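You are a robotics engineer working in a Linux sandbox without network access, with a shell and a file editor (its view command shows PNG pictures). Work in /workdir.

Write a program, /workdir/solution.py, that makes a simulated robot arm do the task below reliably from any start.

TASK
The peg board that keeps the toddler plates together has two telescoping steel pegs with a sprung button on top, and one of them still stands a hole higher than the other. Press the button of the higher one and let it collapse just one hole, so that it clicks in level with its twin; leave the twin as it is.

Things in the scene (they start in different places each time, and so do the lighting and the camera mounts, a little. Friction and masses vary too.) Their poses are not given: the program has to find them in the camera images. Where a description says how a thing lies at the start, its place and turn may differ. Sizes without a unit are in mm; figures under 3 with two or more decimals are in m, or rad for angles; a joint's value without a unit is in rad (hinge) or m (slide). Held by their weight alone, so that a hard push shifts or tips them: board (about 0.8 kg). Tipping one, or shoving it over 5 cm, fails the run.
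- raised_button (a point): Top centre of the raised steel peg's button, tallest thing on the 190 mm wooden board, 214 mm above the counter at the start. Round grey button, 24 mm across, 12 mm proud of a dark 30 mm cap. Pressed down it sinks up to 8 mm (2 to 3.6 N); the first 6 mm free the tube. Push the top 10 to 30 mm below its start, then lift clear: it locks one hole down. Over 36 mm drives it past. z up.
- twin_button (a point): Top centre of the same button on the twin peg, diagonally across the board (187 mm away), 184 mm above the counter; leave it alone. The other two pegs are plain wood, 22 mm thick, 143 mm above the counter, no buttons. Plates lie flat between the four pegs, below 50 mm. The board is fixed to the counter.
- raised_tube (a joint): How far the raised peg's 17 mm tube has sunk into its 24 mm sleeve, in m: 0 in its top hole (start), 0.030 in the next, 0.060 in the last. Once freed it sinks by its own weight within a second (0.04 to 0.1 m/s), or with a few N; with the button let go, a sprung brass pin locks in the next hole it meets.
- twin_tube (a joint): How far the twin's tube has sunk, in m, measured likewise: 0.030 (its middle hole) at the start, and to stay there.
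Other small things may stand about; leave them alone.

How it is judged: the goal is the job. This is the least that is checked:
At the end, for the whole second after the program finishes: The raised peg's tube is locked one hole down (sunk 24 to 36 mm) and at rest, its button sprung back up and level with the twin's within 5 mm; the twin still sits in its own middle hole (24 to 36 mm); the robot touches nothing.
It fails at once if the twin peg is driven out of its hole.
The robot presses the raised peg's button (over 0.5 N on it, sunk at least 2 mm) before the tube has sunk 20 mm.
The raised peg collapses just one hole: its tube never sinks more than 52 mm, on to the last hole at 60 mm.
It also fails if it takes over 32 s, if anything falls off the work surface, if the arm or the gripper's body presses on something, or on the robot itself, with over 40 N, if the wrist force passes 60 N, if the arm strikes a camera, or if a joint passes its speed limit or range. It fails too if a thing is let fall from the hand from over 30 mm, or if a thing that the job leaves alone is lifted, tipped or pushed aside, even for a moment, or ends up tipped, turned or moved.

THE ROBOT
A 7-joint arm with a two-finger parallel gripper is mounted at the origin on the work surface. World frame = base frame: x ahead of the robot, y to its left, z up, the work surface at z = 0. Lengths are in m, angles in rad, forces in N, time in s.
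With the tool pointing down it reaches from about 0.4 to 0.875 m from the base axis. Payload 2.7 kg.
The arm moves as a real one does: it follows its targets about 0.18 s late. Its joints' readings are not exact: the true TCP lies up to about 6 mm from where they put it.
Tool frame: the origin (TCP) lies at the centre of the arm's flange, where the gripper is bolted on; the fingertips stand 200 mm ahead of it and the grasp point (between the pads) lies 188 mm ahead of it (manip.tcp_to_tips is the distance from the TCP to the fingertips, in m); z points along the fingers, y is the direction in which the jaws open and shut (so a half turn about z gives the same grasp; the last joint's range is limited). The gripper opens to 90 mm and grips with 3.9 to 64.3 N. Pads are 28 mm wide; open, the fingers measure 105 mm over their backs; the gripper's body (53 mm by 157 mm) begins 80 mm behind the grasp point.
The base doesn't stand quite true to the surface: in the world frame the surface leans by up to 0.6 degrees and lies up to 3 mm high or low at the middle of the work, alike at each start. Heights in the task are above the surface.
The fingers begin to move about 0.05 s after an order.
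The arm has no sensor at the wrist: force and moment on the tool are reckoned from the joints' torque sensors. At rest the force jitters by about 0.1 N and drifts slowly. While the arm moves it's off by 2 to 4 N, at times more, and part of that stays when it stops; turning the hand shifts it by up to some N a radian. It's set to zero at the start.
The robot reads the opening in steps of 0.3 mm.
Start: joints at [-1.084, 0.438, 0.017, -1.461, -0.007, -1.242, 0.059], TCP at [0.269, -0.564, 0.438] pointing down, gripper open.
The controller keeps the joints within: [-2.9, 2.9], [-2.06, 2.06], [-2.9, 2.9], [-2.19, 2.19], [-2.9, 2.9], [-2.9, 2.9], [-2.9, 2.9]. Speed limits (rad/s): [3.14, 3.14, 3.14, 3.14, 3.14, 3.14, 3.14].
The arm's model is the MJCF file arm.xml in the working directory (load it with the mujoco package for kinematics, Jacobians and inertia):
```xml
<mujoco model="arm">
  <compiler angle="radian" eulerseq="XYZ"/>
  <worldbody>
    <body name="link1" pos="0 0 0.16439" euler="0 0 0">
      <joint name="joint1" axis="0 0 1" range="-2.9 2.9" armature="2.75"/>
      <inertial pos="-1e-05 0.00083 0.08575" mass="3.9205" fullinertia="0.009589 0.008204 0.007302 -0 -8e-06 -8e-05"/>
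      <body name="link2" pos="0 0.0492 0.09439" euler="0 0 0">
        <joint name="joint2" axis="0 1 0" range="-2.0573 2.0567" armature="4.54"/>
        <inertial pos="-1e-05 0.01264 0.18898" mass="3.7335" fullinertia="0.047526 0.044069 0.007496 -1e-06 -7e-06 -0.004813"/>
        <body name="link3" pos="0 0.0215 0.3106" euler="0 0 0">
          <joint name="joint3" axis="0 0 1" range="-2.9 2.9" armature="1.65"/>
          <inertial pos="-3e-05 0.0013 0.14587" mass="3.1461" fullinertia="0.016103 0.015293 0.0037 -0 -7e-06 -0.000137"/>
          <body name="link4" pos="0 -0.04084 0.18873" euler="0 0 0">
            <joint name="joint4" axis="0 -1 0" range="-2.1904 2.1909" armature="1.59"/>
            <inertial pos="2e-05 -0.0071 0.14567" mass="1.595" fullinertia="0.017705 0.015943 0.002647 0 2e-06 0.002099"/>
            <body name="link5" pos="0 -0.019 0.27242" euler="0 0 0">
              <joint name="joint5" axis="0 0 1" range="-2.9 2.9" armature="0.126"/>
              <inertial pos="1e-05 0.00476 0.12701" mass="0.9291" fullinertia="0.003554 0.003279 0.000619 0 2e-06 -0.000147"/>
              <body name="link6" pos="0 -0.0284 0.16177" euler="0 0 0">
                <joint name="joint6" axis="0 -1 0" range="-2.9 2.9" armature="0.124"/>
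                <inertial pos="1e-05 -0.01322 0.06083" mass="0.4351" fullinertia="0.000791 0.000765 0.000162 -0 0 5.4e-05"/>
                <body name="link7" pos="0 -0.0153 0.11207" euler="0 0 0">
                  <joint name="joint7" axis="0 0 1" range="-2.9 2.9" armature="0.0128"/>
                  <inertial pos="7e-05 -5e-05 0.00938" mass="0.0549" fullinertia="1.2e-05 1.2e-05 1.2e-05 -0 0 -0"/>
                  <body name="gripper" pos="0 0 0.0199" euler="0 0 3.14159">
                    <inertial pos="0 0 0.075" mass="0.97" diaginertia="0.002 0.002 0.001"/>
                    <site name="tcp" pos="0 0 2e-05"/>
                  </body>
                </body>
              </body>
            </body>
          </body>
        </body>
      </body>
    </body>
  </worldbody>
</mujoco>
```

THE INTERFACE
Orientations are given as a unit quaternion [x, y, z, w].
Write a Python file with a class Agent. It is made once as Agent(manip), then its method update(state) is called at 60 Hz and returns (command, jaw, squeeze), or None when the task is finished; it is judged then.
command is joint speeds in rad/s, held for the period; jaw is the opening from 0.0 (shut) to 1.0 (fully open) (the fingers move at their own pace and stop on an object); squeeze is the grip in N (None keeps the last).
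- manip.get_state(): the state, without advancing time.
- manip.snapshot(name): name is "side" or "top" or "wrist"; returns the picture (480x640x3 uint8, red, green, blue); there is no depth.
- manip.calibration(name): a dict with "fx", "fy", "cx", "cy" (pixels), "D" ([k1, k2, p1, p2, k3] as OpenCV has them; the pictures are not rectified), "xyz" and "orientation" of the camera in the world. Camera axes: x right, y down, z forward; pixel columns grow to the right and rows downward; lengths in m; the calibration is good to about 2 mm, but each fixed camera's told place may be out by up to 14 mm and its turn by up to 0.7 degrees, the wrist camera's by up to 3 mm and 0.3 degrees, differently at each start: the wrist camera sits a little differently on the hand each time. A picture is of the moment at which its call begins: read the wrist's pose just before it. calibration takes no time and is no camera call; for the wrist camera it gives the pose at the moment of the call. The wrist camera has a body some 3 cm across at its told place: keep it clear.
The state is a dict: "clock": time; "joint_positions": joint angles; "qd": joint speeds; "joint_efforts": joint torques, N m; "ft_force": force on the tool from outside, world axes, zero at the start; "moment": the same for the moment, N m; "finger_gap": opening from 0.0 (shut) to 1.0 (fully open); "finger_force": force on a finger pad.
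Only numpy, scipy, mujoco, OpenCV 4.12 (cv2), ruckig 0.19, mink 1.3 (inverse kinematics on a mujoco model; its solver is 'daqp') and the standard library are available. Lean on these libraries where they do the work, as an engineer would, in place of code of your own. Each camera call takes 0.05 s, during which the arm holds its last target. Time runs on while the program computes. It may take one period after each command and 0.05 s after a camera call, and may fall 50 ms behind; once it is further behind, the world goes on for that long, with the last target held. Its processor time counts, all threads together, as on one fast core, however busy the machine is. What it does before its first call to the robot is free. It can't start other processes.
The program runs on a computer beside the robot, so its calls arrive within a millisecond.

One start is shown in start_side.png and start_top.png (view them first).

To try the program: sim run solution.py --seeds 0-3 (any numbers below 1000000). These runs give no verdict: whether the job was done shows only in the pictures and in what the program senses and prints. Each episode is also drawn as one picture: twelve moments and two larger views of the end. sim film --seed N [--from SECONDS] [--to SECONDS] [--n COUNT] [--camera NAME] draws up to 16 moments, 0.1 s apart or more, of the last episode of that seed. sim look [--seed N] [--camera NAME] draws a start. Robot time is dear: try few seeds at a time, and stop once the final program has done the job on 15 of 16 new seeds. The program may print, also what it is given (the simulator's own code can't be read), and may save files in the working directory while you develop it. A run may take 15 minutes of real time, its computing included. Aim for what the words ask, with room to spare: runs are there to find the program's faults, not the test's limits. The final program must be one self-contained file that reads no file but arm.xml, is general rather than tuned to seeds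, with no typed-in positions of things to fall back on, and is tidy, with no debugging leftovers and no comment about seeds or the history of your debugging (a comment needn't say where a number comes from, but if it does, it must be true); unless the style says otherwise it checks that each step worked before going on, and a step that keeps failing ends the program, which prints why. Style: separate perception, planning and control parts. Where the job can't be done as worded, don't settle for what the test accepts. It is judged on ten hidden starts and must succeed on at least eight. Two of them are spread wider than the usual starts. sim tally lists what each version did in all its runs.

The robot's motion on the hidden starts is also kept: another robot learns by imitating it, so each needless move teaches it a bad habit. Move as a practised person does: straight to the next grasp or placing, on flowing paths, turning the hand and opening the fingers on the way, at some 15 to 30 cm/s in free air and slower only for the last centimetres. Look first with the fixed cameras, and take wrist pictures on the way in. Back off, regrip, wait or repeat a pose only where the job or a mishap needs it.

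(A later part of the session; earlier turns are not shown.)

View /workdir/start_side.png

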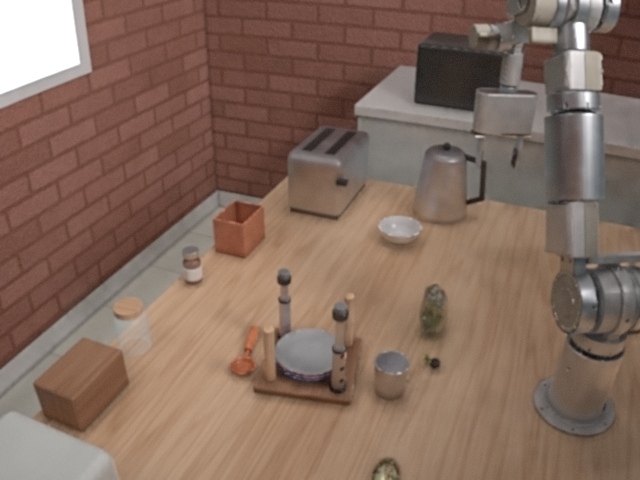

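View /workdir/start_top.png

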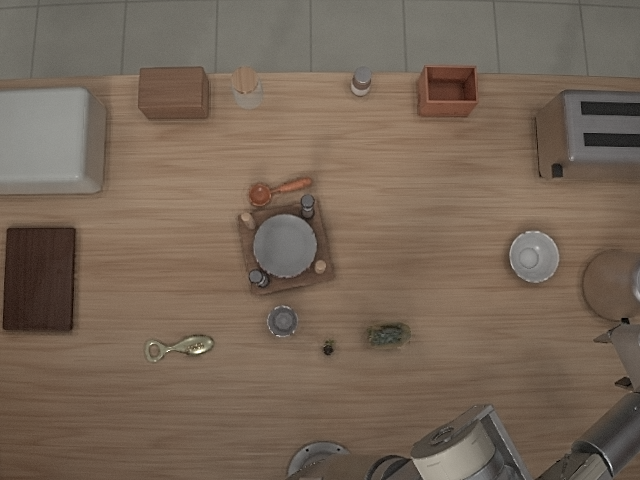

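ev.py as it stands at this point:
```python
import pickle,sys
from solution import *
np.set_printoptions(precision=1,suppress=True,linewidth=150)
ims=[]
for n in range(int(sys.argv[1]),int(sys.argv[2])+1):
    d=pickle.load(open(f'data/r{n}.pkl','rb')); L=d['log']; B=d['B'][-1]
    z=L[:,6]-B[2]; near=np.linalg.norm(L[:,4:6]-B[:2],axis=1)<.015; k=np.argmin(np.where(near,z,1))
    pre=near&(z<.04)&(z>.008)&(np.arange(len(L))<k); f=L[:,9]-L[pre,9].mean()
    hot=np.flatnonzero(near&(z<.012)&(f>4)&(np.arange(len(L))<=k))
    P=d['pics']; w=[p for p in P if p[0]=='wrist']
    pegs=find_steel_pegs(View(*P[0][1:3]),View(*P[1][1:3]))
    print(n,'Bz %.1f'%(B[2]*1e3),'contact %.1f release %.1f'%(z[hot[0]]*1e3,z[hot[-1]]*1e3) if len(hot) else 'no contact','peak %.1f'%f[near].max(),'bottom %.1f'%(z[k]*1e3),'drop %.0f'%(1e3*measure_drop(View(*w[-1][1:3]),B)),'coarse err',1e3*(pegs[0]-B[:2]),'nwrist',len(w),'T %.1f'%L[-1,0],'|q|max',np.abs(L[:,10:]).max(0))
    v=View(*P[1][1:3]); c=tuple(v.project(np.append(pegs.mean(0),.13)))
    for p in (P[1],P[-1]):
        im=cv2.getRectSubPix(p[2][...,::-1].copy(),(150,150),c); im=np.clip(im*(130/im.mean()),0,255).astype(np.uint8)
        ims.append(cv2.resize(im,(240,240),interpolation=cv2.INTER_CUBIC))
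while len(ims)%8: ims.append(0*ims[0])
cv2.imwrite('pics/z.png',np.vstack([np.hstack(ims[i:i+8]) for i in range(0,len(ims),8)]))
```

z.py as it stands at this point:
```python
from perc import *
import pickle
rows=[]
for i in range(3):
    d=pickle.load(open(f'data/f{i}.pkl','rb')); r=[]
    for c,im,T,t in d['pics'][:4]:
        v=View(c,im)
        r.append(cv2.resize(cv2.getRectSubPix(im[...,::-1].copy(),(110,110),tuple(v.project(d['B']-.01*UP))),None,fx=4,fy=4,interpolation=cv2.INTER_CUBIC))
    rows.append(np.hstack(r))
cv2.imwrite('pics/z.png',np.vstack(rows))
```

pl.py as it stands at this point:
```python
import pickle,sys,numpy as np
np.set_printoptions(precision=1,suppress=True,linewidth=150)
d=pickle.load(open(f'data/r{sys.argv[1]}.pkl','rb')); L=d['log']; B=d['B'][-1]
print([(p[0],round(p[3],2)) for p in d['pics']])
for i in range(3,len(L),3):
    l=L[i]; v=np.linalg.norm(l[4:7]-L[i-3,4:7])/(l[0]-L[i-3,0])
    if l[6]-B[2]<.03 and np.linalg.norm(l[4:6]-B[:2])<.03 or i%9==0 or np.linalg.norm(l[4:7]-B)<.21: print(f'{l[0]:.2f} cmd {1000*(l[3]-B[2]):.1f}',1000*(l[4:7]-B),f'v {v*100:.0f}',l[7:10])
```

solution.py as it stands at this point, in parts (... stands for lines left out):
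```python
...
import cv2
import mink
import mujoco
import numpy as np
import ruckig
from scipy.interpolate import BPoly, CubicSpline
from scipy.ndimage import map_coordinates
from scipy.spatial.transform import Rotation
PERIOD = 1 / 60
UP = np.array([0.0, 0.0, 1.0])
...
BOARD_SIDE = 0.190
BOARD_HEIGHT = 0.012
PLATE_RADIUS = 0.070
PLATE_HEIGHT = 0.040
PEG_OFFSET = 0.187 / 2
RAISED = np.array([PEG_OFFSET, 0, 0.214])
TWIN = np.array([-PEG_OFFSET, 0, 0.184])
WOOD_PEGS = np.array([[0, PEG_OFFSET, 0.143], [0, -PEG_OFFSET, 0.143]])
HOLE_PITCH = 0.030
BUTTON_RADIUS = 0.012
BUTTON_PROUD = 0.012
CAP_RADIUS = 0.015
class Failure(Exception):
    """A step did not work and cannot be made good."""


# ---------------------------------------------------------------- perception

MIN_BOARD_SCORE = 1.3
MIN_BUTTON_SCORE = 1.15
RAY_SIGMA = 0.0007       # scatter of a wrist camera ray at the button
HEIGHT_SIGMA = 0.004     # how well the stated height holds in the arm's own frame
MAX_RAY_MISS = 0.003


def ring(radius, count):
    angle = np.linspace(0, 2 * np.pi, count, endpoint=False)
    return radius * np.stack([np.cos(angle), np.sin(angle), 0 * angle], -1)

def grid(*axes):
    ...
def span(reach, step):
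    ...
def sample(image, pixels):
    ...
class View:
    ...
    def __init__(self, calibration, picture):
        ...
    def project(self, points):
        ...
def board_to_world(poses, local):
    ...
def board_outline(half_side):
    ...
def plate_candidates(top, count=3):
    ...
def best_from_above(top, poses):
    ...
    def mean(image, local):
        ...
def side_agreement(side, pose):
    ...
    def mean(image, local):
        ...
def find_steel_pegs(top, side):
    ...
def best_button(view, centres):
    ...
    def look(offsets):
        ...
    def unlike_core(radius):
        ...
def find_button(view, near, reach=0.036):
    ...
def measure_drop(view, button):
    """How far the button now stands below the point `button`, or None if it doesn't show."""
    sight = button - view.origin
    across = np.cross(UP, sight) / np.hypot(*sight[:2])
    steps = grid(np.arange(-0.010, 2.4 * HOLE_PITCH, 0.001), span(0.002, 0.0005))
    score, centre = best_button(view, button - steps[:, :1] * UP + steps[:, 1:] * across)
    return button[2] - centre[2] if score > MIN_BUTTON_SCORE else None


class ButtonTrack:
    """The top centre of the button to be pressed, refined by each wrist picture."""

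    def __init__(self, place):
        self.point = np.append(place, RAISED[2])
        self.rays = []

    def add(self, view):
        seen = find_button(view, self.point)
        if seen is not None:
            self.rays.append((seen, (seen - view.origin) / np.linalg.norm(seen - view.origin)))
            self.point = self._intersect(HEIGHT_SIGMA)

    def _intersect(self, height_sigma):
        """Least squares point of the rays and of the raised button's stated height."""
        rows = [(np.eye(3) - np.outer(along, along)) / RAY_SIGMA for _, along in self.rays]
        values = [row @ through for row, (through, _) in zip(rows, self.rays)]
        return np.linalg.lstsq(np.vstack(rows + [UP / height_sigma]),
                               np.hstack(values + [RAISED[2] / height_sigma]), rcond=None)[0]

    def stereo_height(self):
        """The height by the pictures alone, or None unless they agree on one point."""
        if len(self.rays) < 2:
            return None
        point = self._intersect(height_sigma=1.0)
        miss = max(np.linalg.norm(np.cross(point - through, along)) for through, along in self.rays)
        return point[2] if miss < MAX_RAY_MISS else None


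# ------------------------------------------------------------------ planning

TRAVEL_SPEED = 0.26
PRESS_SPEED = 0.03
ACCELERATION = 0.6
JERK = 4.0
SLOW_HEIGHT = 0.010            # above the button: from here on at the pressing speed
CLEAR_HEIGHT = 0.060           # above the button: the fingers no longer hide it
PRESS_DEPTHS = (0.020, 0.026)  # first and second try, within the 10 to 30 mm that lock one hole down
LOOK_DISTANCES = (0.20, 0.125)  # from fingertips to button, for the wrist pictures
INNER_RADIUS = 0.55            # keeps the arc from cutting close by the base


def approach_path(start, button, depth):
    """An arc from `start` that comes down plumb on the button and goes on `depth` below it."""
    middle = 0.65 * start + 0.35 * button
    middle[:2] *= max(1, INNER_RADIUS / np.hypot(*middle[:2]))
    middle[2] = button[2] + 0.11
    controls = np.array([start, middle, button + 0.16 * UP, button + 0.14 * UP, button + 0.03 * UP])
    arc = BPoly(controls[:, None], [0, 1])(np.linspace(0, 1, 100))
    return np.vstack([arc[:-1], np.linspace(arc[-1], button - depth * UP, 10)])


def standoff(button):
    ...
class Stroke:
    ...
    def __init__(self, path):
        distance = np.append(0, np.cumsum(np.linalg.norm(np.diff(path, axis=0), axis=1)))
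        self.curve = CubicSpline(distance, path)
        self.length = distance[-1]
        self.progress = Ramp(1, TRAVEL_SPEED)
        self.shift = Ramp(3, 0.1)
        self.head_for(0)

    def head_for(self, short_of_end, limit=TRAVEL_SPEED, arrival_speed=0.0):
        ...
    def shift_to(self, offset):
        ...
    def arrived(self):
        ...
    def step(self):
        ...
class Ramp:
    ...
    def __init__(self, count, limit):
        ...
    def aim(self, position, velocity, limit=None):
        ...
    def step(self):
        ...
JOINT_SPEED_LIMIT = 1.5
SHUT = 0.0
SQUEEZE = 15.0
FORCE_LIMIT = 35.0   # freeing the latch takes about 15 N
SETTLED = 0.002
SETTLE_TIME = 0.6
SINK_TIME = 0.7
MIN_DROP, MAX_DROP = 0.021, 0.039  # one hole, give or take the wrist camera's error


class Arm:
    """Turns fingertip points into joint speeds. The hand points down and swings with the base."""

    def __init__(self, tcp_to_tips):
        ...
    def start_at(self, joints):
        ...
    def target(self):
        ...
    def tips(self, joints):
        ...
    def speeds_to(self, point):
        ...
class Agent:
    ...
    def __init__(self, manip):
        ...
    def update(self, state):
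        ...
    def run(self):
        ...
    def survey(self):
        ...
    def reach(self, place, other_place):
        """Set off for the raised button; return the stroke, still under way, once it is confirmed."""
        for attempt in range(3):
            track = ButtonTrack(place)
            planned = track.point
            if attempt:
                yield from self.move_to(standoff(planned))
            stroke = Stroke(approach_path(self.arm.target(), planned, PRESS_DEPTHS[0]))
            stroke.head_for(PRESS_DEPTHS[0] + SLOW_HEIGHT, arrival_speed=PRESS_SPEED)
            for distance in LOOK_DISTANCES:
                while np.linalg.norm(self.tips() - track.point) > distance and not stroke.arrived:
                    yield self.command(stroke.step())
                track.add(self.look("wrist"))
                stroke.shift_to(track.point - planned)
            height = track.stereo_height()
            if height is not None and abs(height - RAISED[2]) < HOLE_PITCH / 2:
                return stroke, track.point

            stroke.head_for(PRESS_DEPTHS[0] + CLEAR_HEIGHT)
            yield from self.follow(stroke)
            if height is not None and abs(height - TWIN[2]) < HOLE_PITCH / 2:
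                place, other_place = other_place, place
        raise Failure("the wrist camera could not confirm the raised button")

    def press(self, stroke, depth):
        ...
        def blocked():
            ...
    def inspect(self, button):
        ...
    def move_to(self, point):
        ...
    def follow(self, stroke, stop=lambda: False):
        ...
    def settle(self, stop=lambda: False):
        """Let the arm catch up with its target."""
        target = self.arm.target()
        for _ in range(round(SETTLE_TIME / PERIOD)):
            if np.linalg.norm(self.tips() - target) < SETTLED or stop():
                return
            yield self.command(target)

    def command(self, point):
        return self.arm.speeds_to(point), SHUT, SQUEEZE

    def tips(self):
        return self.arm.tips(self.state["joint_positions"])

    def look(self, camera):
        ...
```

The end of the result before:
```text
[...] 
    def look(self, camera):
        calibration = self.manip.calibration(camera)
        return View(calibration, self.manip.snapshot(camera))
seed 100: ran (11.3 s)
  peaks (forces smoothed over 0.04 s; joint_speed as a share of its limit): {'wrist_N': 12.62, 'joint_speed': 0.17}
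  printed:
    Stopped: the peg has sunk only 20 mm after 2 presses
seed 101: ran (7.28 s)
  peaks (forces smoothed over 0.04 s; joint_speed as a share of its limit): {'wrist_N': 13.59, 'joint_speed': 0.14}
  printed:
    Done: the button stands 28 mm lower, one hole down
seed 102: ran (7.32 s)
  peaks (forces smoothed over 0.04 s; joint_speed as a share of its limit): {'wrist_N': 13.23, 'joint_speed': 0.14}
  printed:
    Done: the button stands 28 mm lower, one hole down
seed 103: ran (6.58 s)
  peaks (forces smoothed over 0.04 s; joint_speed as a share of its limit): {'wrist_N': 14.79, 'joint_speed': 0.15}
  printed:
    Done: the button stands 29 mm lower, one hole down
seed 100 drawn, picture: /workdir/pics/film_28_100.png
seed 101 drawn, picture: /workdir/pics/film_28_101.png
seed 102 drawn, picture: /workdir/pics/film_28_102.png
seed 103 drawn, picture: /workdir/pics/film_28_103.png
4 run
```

```bash
cd /workdir; cat solution.py wrap.txt > dev.py; sim run dev.py --seeds 100-100; python3 ev.py 9 9; cat > z.py <<'E'
from solution import *
import pickle
d=pickle.load(open('data/r9.pkl','rb')); B=d['B'][-1]; r=[cv2.resize(cv2.imread('pics/z.png')[:,:480],(810,405))]
tr=ButtonTrack(B[:2])
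for k,(n,c,im,t) in enumerate([p for p in d['pics'] if p[0]=='wrist'][:4]):
    v=View(c,im); p=find_button(v,B-(k>1)*.03*UP); print(t,v.origin,p,p+(p-v.origin)*(B[2]-(k>1)*.03-p[2])/(p-v.origin)[2]-B)
    u=v.project(p); z=cv2.resize(cv2.getRectSubPix(im[...,::-1].copy(),(81,81),tuple(u)),None,fx=5,fy=5,interpolation=cv2.INTER_CUBIC)
    for q in v.project(np.vstack([p+ring(.012,24),p-.012*UP+ring(.015,24)])): cv2.circle(z,tuple(np.round((q-u)*5+202).astype(int)),1,(0,255,0),-1)
    r.append(z)
cv2.imwrite('pics/z2.png',np.vstack([np.hstack(r[:3]),np.hstack((r[3:]*4)[:4])]))
E
python3 z.py
```

View /workdir/pics/z2.png

```text
seed 100: ran (11.35 s)
  peaks (forces smoothed over 0.04 s; joint_speed as a share of its limit): {'wrist_N': 12.62, 'joint_speed': 0.17}
  printed:
    stereo 0.2111827737153464 [ 0.5523 -0.1058  0.2117]
    Stopped: the peg has sunk only 20 mm after 2 presses
    9 [1.21, 1.25, 1.13, 1.26, 1.21, 1.22, 1.18, 1.19]
seed 100 drawn, picture: /workdir/pics/film_29_100.png
1 run
9 Bz 211.7 contact 4.9 release 1.0 peak 13.9 bottom -24.6 drop 20 coarse err [ -7.  -25.2] nwrist 6 T 9.9 |q|max [1.1 0.4 0.1 1.7 0.  1.4 0.1]
1.9833 [ 0.53487372 -0.28350723  0.5133648 ] [ 0.55358132 -0.08937449  0.184     ] [-2.74729672e-04  7.68922965e-05  0.00000000e+00]
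2.5333 [ 0.60896587 -0.14100068  0.51231083] [ 0.54734785 -0.10255521  0.184     ] [0.00027465 0.         0.        ]
5.2833 [ 0.63158558 -0.09996645  0.45013262] [ 0.54988051 -0.10972134  0.184     ] [-0.00309237 -0.004      -0.03      ]
6.0333 [ 0.63155734 -0.09978581  0.45259172] [ 0.55005726 -0.10972059  0.184     ] [-0.00290756 -0.004      -0.03      ]
```

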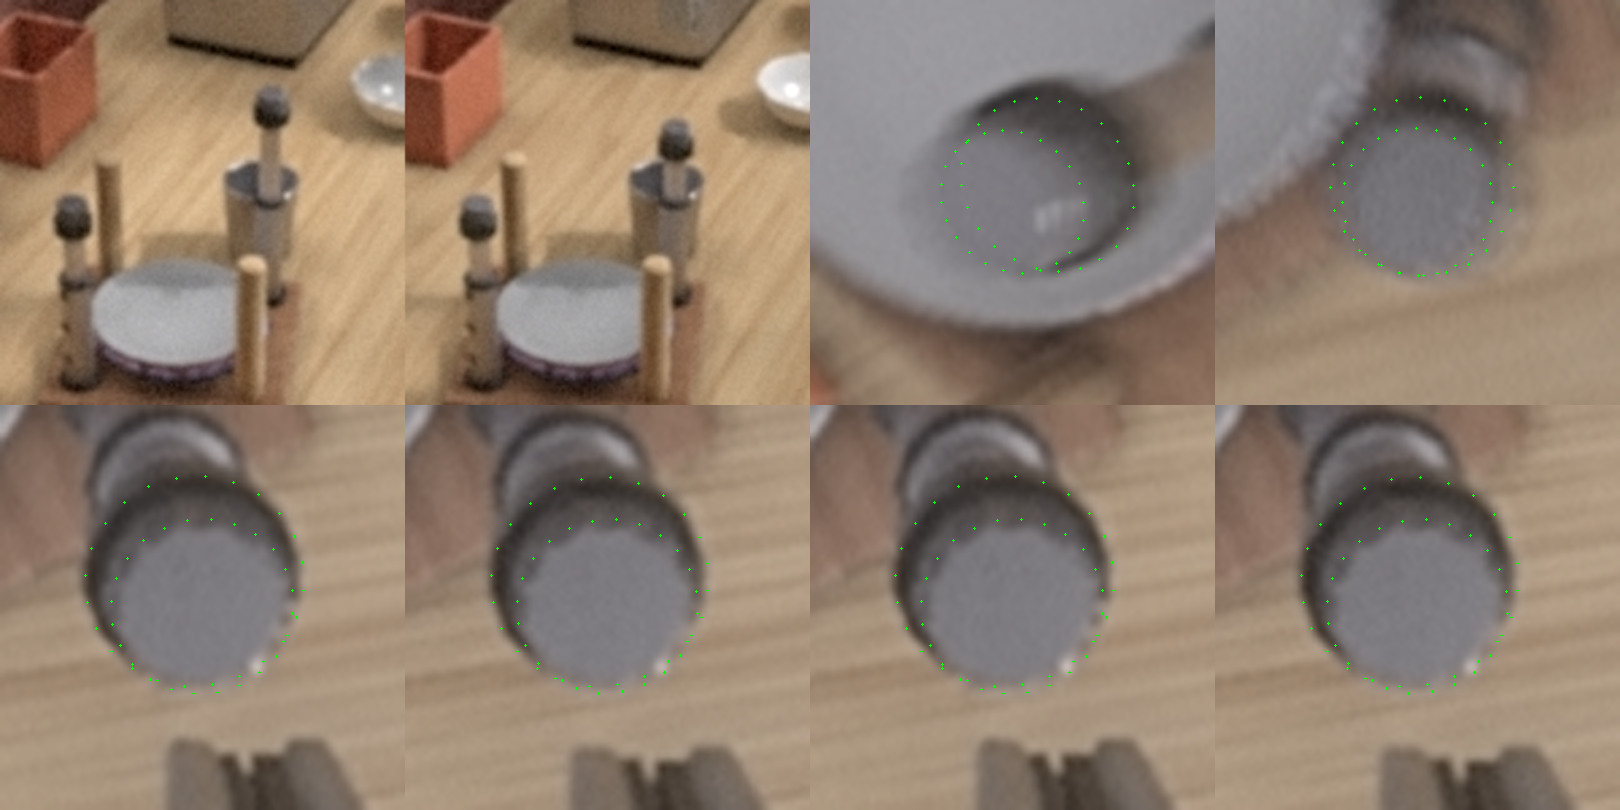

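```bash
cd /workdir; python3 - <<'E'
s=open('solution.py').read()
a=s.index('class ButtonTrack'); b=s.index('# ------------------------------------------------------------------ planning')
s=s[:a]+'''class ButtonTrack:
    """The top centre of the button to be pressed, refined by each wrist picture.

    The point is kept on the latest line of sight, which is the closest and least blurred.
    """

    def __init__(self, place):
        self.point = np.append(place, RAISED[2])
        self.rays = []
        self.stereo_height = None  # known once the pictures agree on one point

    def add(self, view):
        seen = find_button(view, self.point)
        if seen is None:
            return
        along = (seen - view.origin) / np.linalg.norm(seen - view.origin)
        self.rays.append((seen, along))
        self.stereo_height = self._triangulate() if len(self.rays) > 1 else None
        height = RAISED[2] if self.stereo_height is None else (RAISED[2] + self.stereo_height) / 2
        self.point = seen + along * (height - seen[2]) / along[2]

    def _triangulate(self):
        rows = [np.eye(3) - np.outer(along, along) for _, along in self.rays]
        values = [row @ through for row, (through, _) in zip(rows, self.rays)]
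        point = np.linalg.lstsq(np.vstack(rows), np.hstack(values), rcond=None)[0]
        miss = max(np.linalg.norm(row @ point - value) for row, value in zip(rows, values))
        return point[2] if miss < MAX_RAY_MISS else None


'''+s[b:]
s=s.replace('''MIN_BUTTON_SCORE = 1.15
RAY_SIGMA = 0.0007       # scatter of a wrist camera ray at the button
HEIGHT_SIGMA = 0.004     # how well the stated height holds in the arm's own frame
''','MIN_BUTTON_SCORE = 1.05\n')
a=s.index('TRAVEL_SPEED = '); b=s.index('def approach_path')
s=s[:a]+'''TRAVEL_SPEED = 0.28
LOOK_SPEEDS = (0.18, 0.10, 0.05)  # near the button; slower on each new try, for sharper pictures
PRESS_SPEED = 0.03
ACCELERATION = 0.6
JERK = 4.0
NEAR_DISTANCE = 0.30              # from fingertips to button: ease off to the looking speed
LOOK_DISTANCES = (0.18, 0.085)    # one wrist picture from the side, one on the way down
SLOW_HEIGHT = 0.010               # above the button: from here on at the pressing speed
CLEAR_HEIGHT = 0.060              # above the button: the fingers no longer hide it
PRESS_DEPTHS = (0.020, 0.025)     # first and second try; 10 to 30 mm locks one hole down
INNER_RADIUS = 0.55               # keeps the arc from cutting close by the base


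'''+s[b:]
a=s.index('        for attempt in range(3):'); b=s.index('            if height is not None and abs(height - RAISED')
s=s[:a]+'''        for attempt, speed in enumerate(LOOK_SPEEDS):
            track = ButtonTrack(place)
            planned = track.point
            if attempt:
                yield from self.move_to(standoff(planned))
            stroke = Stroke(approach_path(self.arm.target(), planned, PRESS_DEPTHS[0]))
            yield from self.follow(stroke, self.within(NEAR_DISTANCE, planned))
            stroke.head_for(PRESS_DEPTHS[0] + SLOW_HEIGHT, limit=speed, arrival_speed=PRESS_SPEED)
            for distance in LOOK_DISTANCES:
                yield from self.follow(stroke, self.within(distance, track.point))
                track.add(self.look("wrist"))
                stroke.shift_to(track.point - planned)
            height = track.stereo_height
'''+s[b:]
s=s.replace('''    def command(self, point):''','''    def within(self, distance, point):
        return lambda: np.linalg.norm(self.tips() - point) < distance

    def command(self, point):''')
s=s.replace('''        self.head_for(0)

    def head_for(self, short_of_end, limit=TRAVEL_SPEED, arrival_speed=0.0):''','''        self.head_for(0)

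    def head_for(self, short_of_end, limit=None, arrival_speed=0.0):''')
open('solution.py','w').write(s)
w=open('wrap.txt').read()
a=w.index('_sh='); b=w.index('_A=')
w=w[:a]+'''_ad=ButtonTrack.add; TR=[]
def ad(s,v):
    _ad(s,v); TR.append(s.point)
    if s.stereo_height: print('stereo',round(s.stereo_height,4),'moved',(1e3*(TR[-1]-TR[-2])).round(1))
ButtonTrack.add=ad
'''+w[b:]
open('wrap.txt','w').write(w)
E
cat solution.py wrap.txt > dev.py; sim run dev.py --seeds 100-100;  sim run dev.py --seeds 8-8; sim run dev.py --seeds 30-33; python3 ev.py 10 15; python3 pl.py 10 | sed -n 8,60p
```

View /workdir/pics/z.png

```text
seed 100: ran (7.07 s)
  peaks (forces smoothed over 0.04 s; joint_speed as a share of its limit): {'wrist_N': 12.68, 'joint_speed': 0.15}
  printed:
    stereo 0.2178 moved [ 0.  -2.2  1.9]
    Done: the button stands 26 mm lower, one hole down
    10 [1.29, 1.33, 1.54, 1.64, 1.59]
seed 100 drawn, picture: /workdir/pics/film_30_100.png
1 run
seed 8: ran (8.35 s)
  peaks (forces smoothed over 0.04 s; joint_speed as a share of its limit): {'wrist_N': 12.85, 'joint_speed': 0.22}
  printed:
    stereo 0.2156 moved [-0.8 -0.7  0.8]
    Done: the button stands 29 mm lower, one hole down
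    11 [1.78, 1.82, 1.69, 1.83, 1.82]
seed 8 drawn, picture: /workdir/pics/film_31_8.png
1 run
seed 30: ran (7.57 s)
  peaks (forces smoothed over 0.04 s; joint_speed as a share of its limit): {'wrist_N': 13.51, 'joint_speed': 0.15}
  printed:
    stereo 0.2155 moved [-0.3 -0.5  0.8]
    Done: the button stands 26 mm lower, one hole down
    13 [1.63, 1.76, 1.64, 1.79, 1.65]
seed 31: ran (7.32 s)
  peaks (forces smoothed over 0.04 s; joint_speed as a share of its limit): {'wrist_N': 14.01, 'joint_speed': 0.14}
  printed:
    stereo 0.2156 moved [-1.2  0.6  0.8]
    Done: the button stands 30 mm lower, one hole down
    12 [1.63, 1.79, 1.48, 1.69, 1.63]
seed 32: ran (7.95 s)
  peaks (forces smoothed over 0.04 s; joint_speed as a share of its limit): {'wrist_N': 15.03, 'joint_speed': 0.16}
  printed:
    stereo 0.2178 moved [-0.7 -0.7  1.9]
    Done: the button stands 25 mm lower, one hole down
    15 [1.45, 1.5, 1.48, 1.62, 1.57]
seed 33: ran (7.57 s)
  peaks (forces smoothed over 0.04 s; joint_speed as a share of its limit): {'wrist_N': 14.5, 'joint_speed': 0.15}
  printed:
    stereo 0.2168 moved [-1.9  0.4  1.4]
    Done: the button stands 30 mm lower, one hole down
    14 [1.57, 1.65, 1.65, 1.68, 1.63]
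seed 30 drawn, picture: /workdir/pics/film_35_30.png
seed 31 drawn, picture: /workdir/pics/film_35_31.png
seed 32 drawn, picture: /workdir/pics/film_35_32.png
seed 33 drawn, picture: /workdir/pics/film_35_33.png
4 run
10 Bz 215.9 contact 1.0 release -3.6 peak 13.2 bottom -19.0 drop 26 coarse err [ -6.6 -22.1] nwrist 3 T 5.7 |q|max [1.1 0.4 0.1 1.7 0.  1.4 0.1]
11 Bz 214.8 contact 0.6 release -3.8 peak 14.3 bottom -19.0 drop 29 coarse err [ 3.1 -9.6] nwrist 3 T 7.0 |q|max [1.1 0.4 0.2 1.9 0.  1.4 0.1]
12 Bz 214.8 contact 2.8 release -2.1 peak 15.2 bottom -18.9 drop 30 coarse err [13.2  4.5] nwrist 3 T 5.9 |q|max [1.1 0.6 0.1 1.5 0.  1.5 0.1]
13 Bz 214.8 contact 1.9 release -3.1 peak 14.6 bottom -18.9 drop 26 coarse err [-15.4  -7.8] nwrist 3 T 6.2 |q|max [1.1 0.6 0.1 1.6 0.  1.5 0.1]
14 Bz 215.4 contact 1.2 release -3.9 peak 14.5 bottom -18.9 drop 30 coarse err [-3.8 -1.5] nwrist 3 T 6.2 |q|max [1.1 0.6 0.1 1.5 0.  1.5 0.1]
15 Bz 215.9 contact 0.0 release -5.1 peak 15.0 bottom -19.0 drop 25 coarse err [ 2.7 19.3] nwrist 3 T 6.5 |q|max [1.1 0.6 0.1 1.6 0.  1.5 0.1]
1.15 cmd 90.1 [-200.7 -328.7   78.1] v 28 [-0.   1.1 -0.2]
1.30 cmd 99.8 [-179.1 -294.5   89.2] v 28 [-0.8  0.   1.3]
1.45 cmd 108.4 [-157.3 -260.    99.2] v 28 [-1.5 -2.3  0.4]
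1.60 cmd 115.1 [-135.6 -225.3  107.8] v 28 [-1.5 -1.1  1.4]
1.75 cmd 119.1 [-116.8 -191.5  112.8] v 24 [0.  0.6 0.7]
1.90 cmd 121.6 [-101.4 -164.8  116.2] v 19 [0.3 0.  0.3]
2.05 cmd 123.7 [ -87.7 -143.2  119.9] v 17 [ 0.8 -0.2  0.4]
2.10 cmd 124.2 [ -83.3 -136.1  121.2] v 17 [0.4 0.8 1.1]
2.15 cmd 124.5 [ -78.9 -128.9  122.5] v 17 [ 0.7  0.3 -0.3]
2.25 cmd 124.6 [ -70.3 -115.   125.5] v 17 [ 0.6  1.8 -0.2]
2.30 cmd 124.5 [ -67.  -110.3  126.8] v 12 [ 0.7 -0.2  2.2]
2.35 cmd 124.1 [ -63.4 -105.9  127.5] v 11 [-0.9  0.7  1.5]
2.40 cmd 123.3 [ -59.1 -100.6  127.5] v 14 [-1.2 -0.   2.2]
2.45 cmd 122.0 [-54.  -93.8 127.2] v 17 [-1.1 -0.8  1.4]
2.50 cmd 120.3 [-48.6 -85.7 126.5] v 20 [-0.5 -1.   1.6]
2.55 cmd 117.8 [-43.1 -76.6 125.8] v 21 [-0.1  0.1  1.5]
2.60 cmd 114.4 [-37.9 -66.7 124.7] v 22 [-0.9  0.6  1.4]
2.65 cmd 109.8 [-33.4 -56.5 123.2] v 22 [ 0.  -0.3  1.4]
2.70 cmd 104.0 [-29.2 -46.1 121.1] v 23 [0.3 0.5 2.1]
2.75 cmd 96.9 [-24.  -36.  118.5] v 23 [-0.9  0.4  2. ]
2.80 cmd 88.9 [-18.4 -26.6 115.5] v 23 [1.5 0.8 1.5]
2.85 cmd 80.4 [-12.6 -18.2 112. ] v 22 [1.1 1.  2.3]
2.90 cmd 71.5 [ -7.7 -10.9 106.9] v 20 [1.3 2.1 2.8]
2.95 cmd 62.6 [-4.4 -6.  99.7] v 19 [0.7 2.  3.4]
3.00 cmd 53.6 [-2.6 -2.8 91.3] v 18 [0.8 2.6 4.1]
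3.05 cmd 44.6 [-1.4 -0.7 82.5] v 18 [1.2 1.  3. ]
3.15 cmd 36.2 [-0.2  1.5 65.8] v 17 [-0.2  1.4  2.5]
3.20 cmd 28.9 [ 0.2  1.8 59. ] v 14 [-0.4  2.5  2.8]
3.25 cmd 23.1 [ 0.8  1.5 52.1] v 14 [1.9 2.2 2.7]
3.30 cmd 18.3 [ 0.9  1.1 44.9] v 14 [2.  1.9 2.3]
3.35 cmd 14.7 [ 0.8  0.9 37.6] v 15 [1.7 1.6 1.2]
3.40 cmd 12.3 [ 0.5  0.4 30.9] v 13 [0.7 2.1 2.3]
3.45 cmd 10.6 [ 0.3 -0.  25.2] v 12 [0.5 1.8 1.4]
3.50 cmd 9.1 [ 0.1 -0.3 20.5] v 9 [1.6 2.4 1.9]
3.55 cmd 7.6 [ 0.1 -0.4 17. ] v 7 [1.3 1.1 1.7]
3.60 cmd 6.1 [ 0.2 -0.4 14.3] v 5 [1.1 0.7 3. ]
3.65 cmd 4.6 [ 0.3 -0.4 12.2] v 4 [0.7 0.4 2.8]
3.70 cmd 3.1 [ 0.5 -0.4 10.3] v 4 [-0.3  0.9  2.7]
3.75 cmd 1.6 [ 0.5 -0.3  8.7] v 3 [0.5 0.9 2.4]
3.80 cmd 0.1 [ 0.6 -0.3  7.1] v 3 [0.9 1.2 2.7]
3.85 cmd -1.4 [ 0.6 -0.3  5.5] v 3 [0.  1.8 3.1]
3.90 cmd -2.9 [ 0.6 -0.2  3.9] v 3 [-0.5  1.7  3.2]
3.95 cmd -4.4 [ 0.6 -0.2  2.3] v 3 [0.5 2.2 2.9]
4.00 cmd -5.9 [ 0.6 -0.2  1. ] v 3 [-1.   2.9  7.7]
4.05 cmd -7.4 [ 0.6 -0.3  0.1] v 2 [-1.5  4.6 11.4]
4.10 cmd -8.9 [ 0.6 -0.3 -0.7] v 2 [-2.2  4.8 15.3]
4.15 cmd -10.4 [ 0.6 -0.3 -1.7] v 2 [-3.3  4.4 15.5]
4.20 cmd -11.9 [ 0.6 -0.3 -3. ] v 3 [-2.3  4.  11.9]
4.25 cmd -13.4 [ 0.9 -0.3 -5.2] v 4 [-0.3  2.1  2.5]
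4.30 cmd -14.9 [ 0.8 -0.3 -7.7] v 5 [0.3 1.1 2.6]
4.35 cmd -16.4 [ 0.5 -0.2 -9.8] v 4 [-0.1  1.5  2.2]
4.40 cmd -17.9 [  0.4  -0.2 -11.6] v 4 [-0.2  0.8  2.6]
4.45 cmd -19.2 [  0.4  -0.2 -13.2] v 3 [0.5 0.9 3. ]
```

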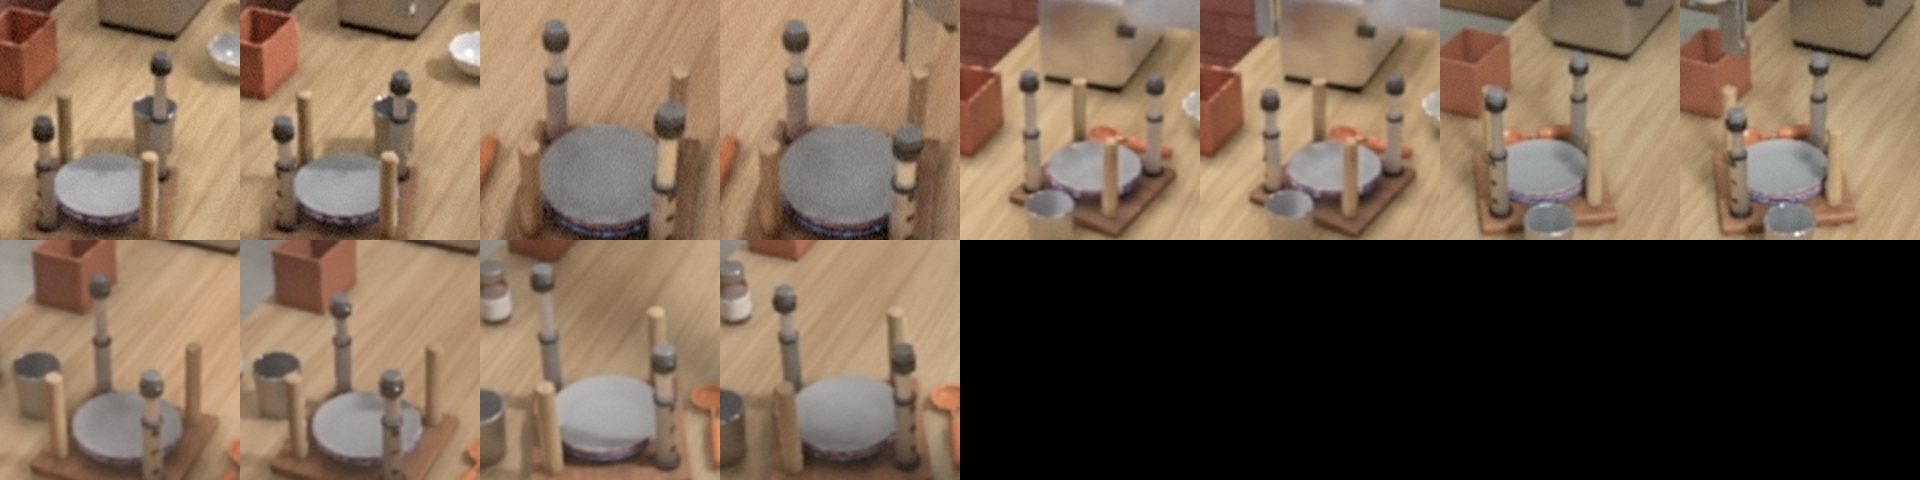

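```bash
cd /workdir; sed -i 's/^MIN_DROP, MAX_DROP = 0.021, 0.039/MIN_DROP, MAX_DROP = 0.019, 0.041/; s/reach=0.036/reach=0.044/; s/2.4 \* HOLE_PITCH, 0.001), span(0.002, 0.0005))/2.4 * HOLE_PITCH, 0.001), span(0.003, 0.0005))/' solution.py
cat solution.py wrap.txt > dev.py; cat dev.py - > dev_fault.py <<'E'
_f=find_steel_pegs
find_steel_pegs=lambda a,b:_f(a,b)[::-1]
PRESS_DEPTHS=(0.001,0.025)
E
sim run dev_fault.py --seeds 32-32 | grep -v drawn; sim run solution.py --seeds 200-207 | tee a.log | grep -v -e drawn -e printed
```

```text
seed 32: ran (17.02 s)
  peaks (forces smoothed over 0.04 s; joint_speed as a share of its limit): {'wrist_N': 14.98, 'joint_speed': 0.22}
  printed:
    stereo 0.1889 moved [ -1.    7.1 -12.5]
    stereo 0.2179 moved [-0.1 -1.5  1.9]
    Done: the button stands 28 mm lower, one hole down
    16 [0.97, 1.53, 1.09, 1.54, 1.25, 1.36, 1.59, 1.7, 1.61, 1.55, 1.64]
1 run
seed 200: ran (7.57 s)
  peaks (forces smoothed over 0.04 s; joint_speed as a share of its limit): {'wrist_N': 14.76, 'joint_speed': 0.15}
    Done: the button stands 27 mm lower, one hole down
seed 201: ran (7.62 s)
  peaks (forces smoothed over 0.04 s; joint_speed as a share of its limit): {'wrist_N': 13.9, 'joint_speed': 0.16}
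    Done: the button stands 29 mm lower, one hole down
seed 202: ran (7.52 s)
  peaks (forces smoothed over 0.04 s; joint_speed as a share of its limit): {'wrist_N': 15.33, 'joint_speed': 0.18}
    Done: the button stands 30 mm lower, one hole down
seed 203: ran (7.43 s)
  peaks (forces smoothed over 0.04 s; joint_speed as a share of its limit): {'wrist_N': 14.8, 'joint_speed': 0.16}
    Done: the button stands 29 mm lower, one hole down
seed 204: ran (7.8 s)
  peaks (forces smoothed over 0.04 s; joint_speed as a share of its limit): {'wrist_N': 15.55, 'joint_speed': 0.16}
    Done: the button stands 31 mm lower, one hole down
seed 205: ran (6.85 s)
  peaks (forces smoothed over 0.04 s; joint_speed as a share of its limit): {'wrist_N': 14.8, 'joint_speed': 0.14}
    Done: the button stands 30 mm lower, one hole down
seed 206: ran (7.62 s)
  peaks (forces smoothed over 0.04 s; joint_speed as a share of its limit): {'wrist_N': 14.51, 'joint_speed': 0.15}
    Done: the button stands 29 mm lower, one hole down
seed 207: ran (7.42 s)
  peaks (forces smoothed over 0.04 s; joint_speed as a share of its limit): {'wrist_N': 14.92, 'joint_speed': 0.16}
    Done: the button stands 31 mm lower, one hole down
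8 run
```

```bash
cd /workdir; sim run solution.py --seeds 208-215 | tee b.log | grep -v -e drawn -e printed; python3 - <<'E'
import re,cv2,numpy as np
f=re.findall(r'picture: (\S+)',open('a.log').read()+open('b.log').read()); print(len(f))
ims=[]
for p in f:
    im=cv2.imread(p); a=im[0:225,0:300][70:225,70:225]; b=im[450:675,900:1200][70:225,70:225]
    ims.append(np.hstack([cv2.resize(x,(240,240),interpolation=cv2.INTER_CUBIC) for x in (a,b)]))
cv2.imwrite('pics/z.png',np.vstack([np.hstack(ims[i:i+4]) for i in range(0,len(ims),4)]))
ims=[cv2.resize(cv2.imread(p)[675:,:600],(480,360)) for p in f]
cv2.imwrite('pics/z2.png',np.vstack([np.hstack(ims[i:i+4]) for i in range(0,len(ims),4)]))
E
sim tally | tail -20
```

View /workdir/pics/z.png

View /workdir/pics/z2.png

```text
seed 208: ran (7.65 s)
  peaks (forces smoothed over 0.04 s; joint_speed as a share of its limit): {'wrist_N': 14.53, 'joint_speed': 0.17}
    Done: the button stands 29 mm lower, one hole down
seed 209: ran (7.4 s)
  peaks (forces smoothed over 0.04 s; joint_speed as a share of its limit): {'wrist_N': 13.49, 'joint_speed': 0.16}
    Done: the button stands 31 mm lower, one hole down
seed 210: ran (8.13 s)
  peaks (forces smoothed over 0.04 s; joint_speed as a share of its limit): {'wrist_N': 12.94, 'joint_speed': 0.19}
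    Done: the button stands 27 mm lower, one hole down
seed 211: ran (7.47 s)
  peaks (forces smoothed over 0.04 s; joint_speed as a share of its limit): {'wrist_N': 14.72, 'joint_speed': 0.15}
    Done: the button stands 29 mm lower, one hole down
seed 212: ran (7.37 s)
  peaks (forces smoothed over 0.04 s; joint_speed as a share of its limit): {'wrist_N': 13.47, 'joint_speed': 0.17}
    Done: the button stands 26 mm lower, one hole down
seed 213: ran (8.0 s)
  peaks (forces smoothed over 0.04 s; joint_speed as a share of its limit): {'wrist_N': 14.76, 'joint_speed': 0.17}
    Done: the button stands 29 mm lower, one hole down
seed 214: ran (6.87 s)
  peaks (forces smoothed over 0.04 s; joint_speed as a share of its limit): {'wrist_N': 15.53, 'joint_speed': 0.14}
    Done: the button stands 29 mm lower, one hole down
seed 215: ran (6.93 s)
  peaks (forces smoothed over 0.04 s; joint_speed as a share of its limit): {'wrist_N': 13.46, 'joint_speed': 0.15}
    Done: the button stands 29 mm lower, one hole down
8 run
16
version 1, grab.py: 12 runs, on seeds 0-11; peak wrist force 0 N, highest fall 0 mm, largest shift of a thing to be left alone 0 mm
version 2, fly.py: 3 runs, on seeds 0-1,8; peak wrist force 1 N, highest fall 0 mm, largest shift of a thing to be left alone 0 mm
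version 3, dev.py: 3 runs, on seeds 1-3; peak wrist force 14 N, highest fall 0 mm, largest shift of a thing to be left alone 0 mm
version 4, dev.py: 3 runs, on seeds 2,7-8; peak wrist force 15 N, highest fall 0 mm, largest shift of a thing to be left alone 0 mm
version 5, dev_fault.py: 2 runs, on seeds 20-21; peak wrist force 15 N, highest fall 0 mm, largest shift of a thing to be left alone 0 mm
version 6, dev_fault.py: 1 runs, on seeds 21; peak wrist force 14 N, highest fall 0 mm, largest shift of a thing to be left alone 0 mm
version 7, solution.py: 4 runs, on seeds 100-103; peak wrist force 15 N, highest fall 0 mm, largest shift of a thing to be left alone 0 mm
version 8, dev.py: 1 runs, on seeds 100; peak wrist force 13 N, highest fall 0 mm, largest shift of a thing to be left alone 0 mm
version 9, dev.py: 6 runs, on seeds 8,30-33,100; peak wrist force 15 N, highest fall 0 mm, largest shift of a thing to be left alone 0 mm
version 10, dev_fault.py: 1 runs, on seeds 32; peak wrist force 15 N, highest fall 0 mm, largest shift of a thing to be left alone 0 mm
version 11, solution.py as it stands: 16 runs, on seeds 200-215; peak wrist force 16 N, highest fall 0 mm, largest shift of a thing to be left alone 0 mm
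```

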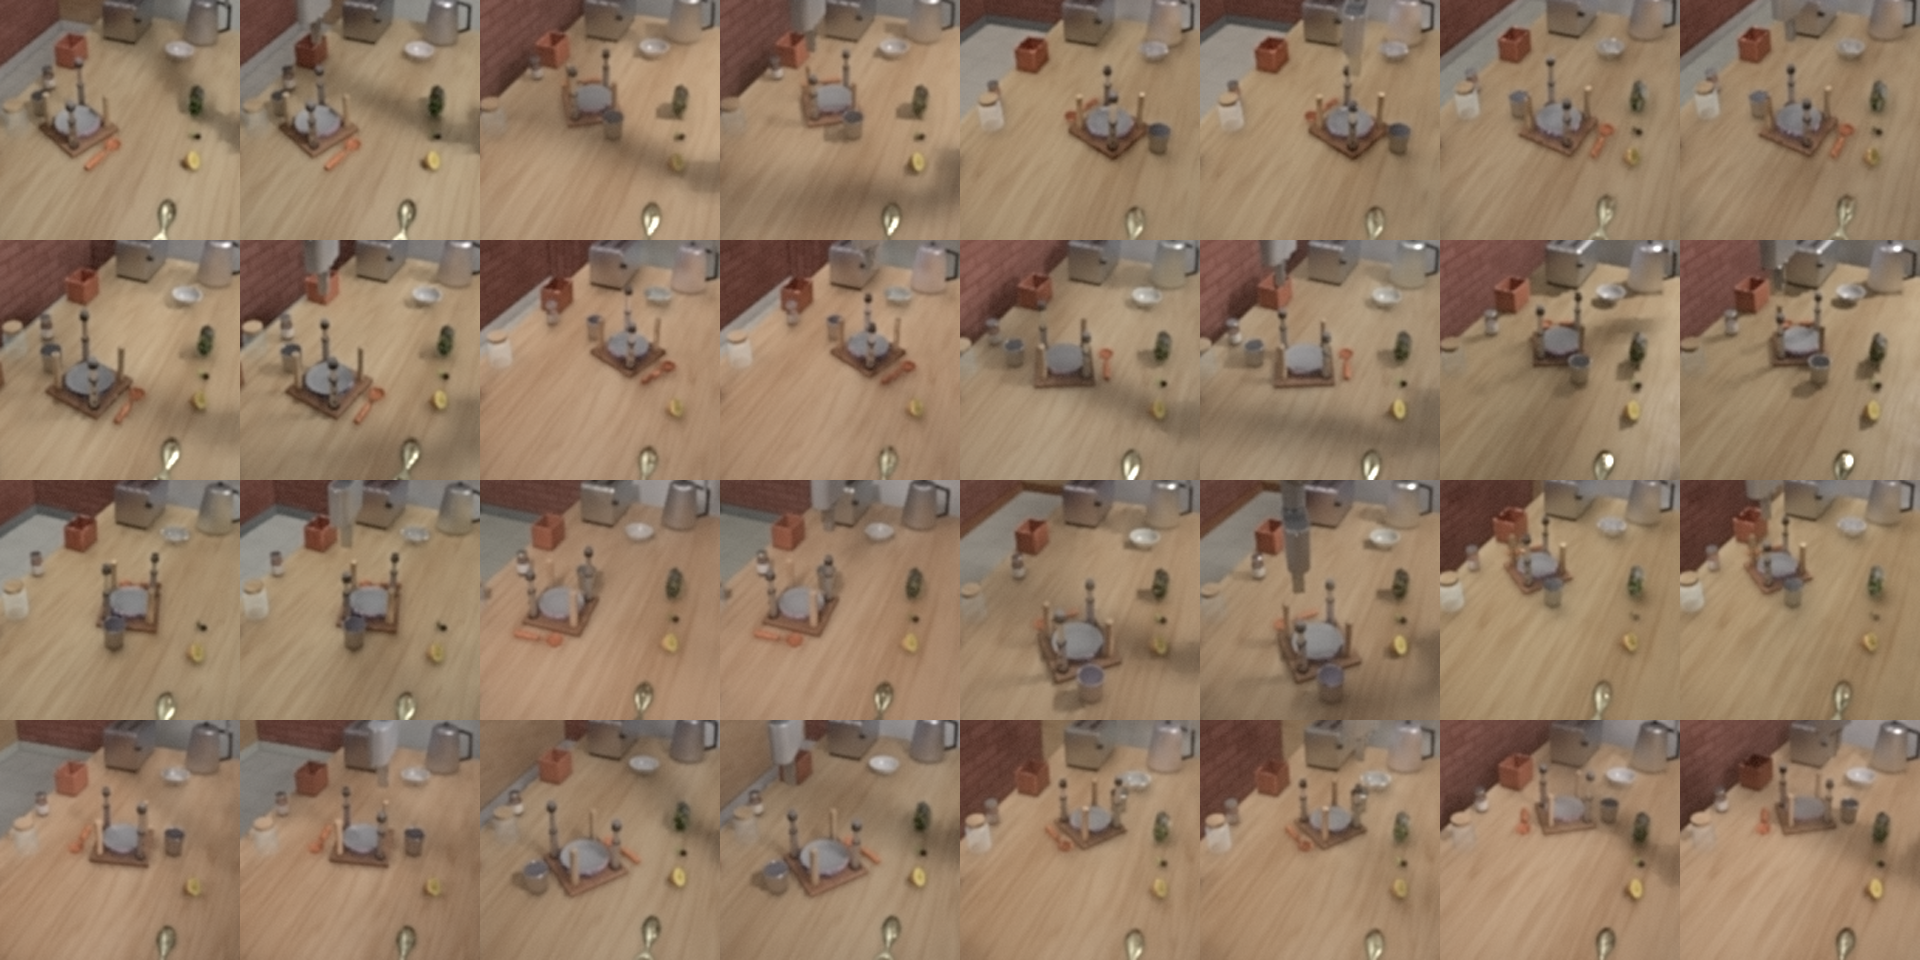

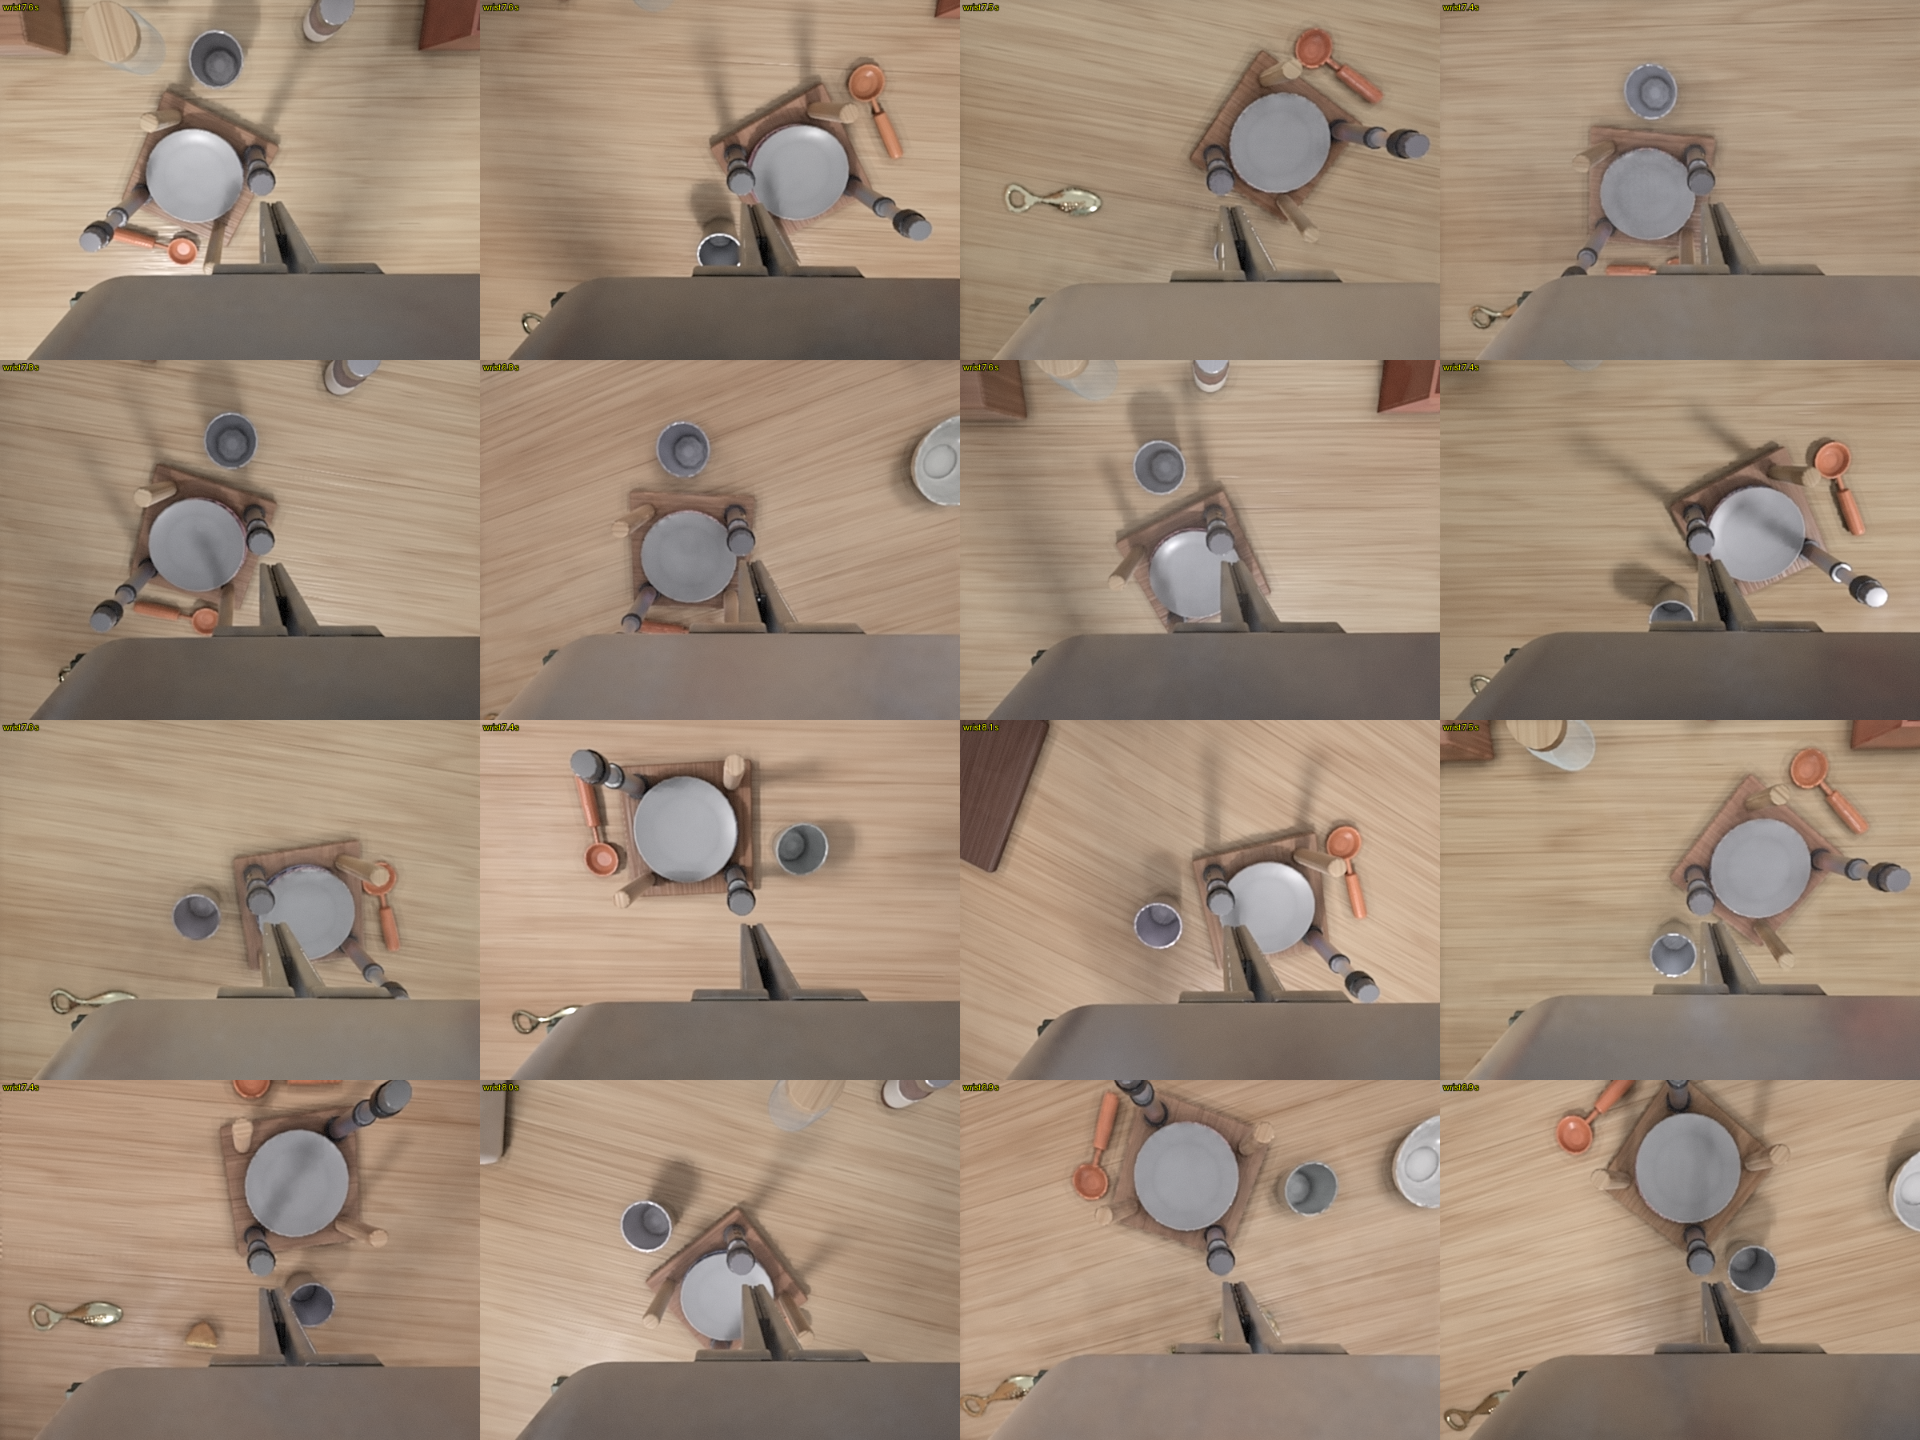

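```bash
cd /workdir; rm -rf data __pycache__ *.log wrap.txt ctl.py dev*.py ev.py fly.py grab.py mont.py perc.py pl.py t1.py t2.py z.py; ls; grep -n '#' solution.py; sim tally | tail -1
```

```text
arm.xml
pics
solution.py
start_side.png
start_top.png
19:# The peg board. Its own frame has x towards the raised peg.
38:# ---------------------------------------------------------------- perception
84:        r2 = np.minimum(x * x + y * y, 1.5)  # the lens model folds back far outside the picture
142:    shifts = grid(*[span(30, 1.5)] * 2)[:, None]  # pixels: the two cameras' mounting errors
215:        self.stereo_height = None  # known once the pictures agree on one point
235:# ------------------------------------------------------------------ planning
238:LOOK_SPEEDS = (0.18, 0.10, 0.05)  # near the button; slower on each new try, for sharper pictures
242:NEAR_DISTANCE = 0.30              # from fingertips to button: ease off to the looking speed
243:LOOK_DISTANCES = (0.18, 0.085)    # one wrist picture from the side, one on the way down
244:SLOW_HEIGHT = 0.010               # above the button: from here on at the pressing speed
245:CLEAR_HEIGHT = 0.060              # above the button: the fingers no longer hide it
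246:PRESS_DEPTHS = (0.020, 0.025)     # first and second try; 10 to 30 mm locks one hole down
247:INNER_RADIUS = 0.55               # keeps the arc from cutting close by the base
317:# ------------------------------------------------------------------- control
322:FORCE_LIMIT = 35.0   # freeing the latch takes about 15 N
326:MIN_DROP, MAX_DROP = 0.019, 0.041  # one hole, give or take the wrist camera's error
version 11, solution.py as it stands: 16 runs, on seeds 200-215; peak wrist force 16 N, highest fall 0 mm, largest shift of a thing to be left alone 0 mm
```

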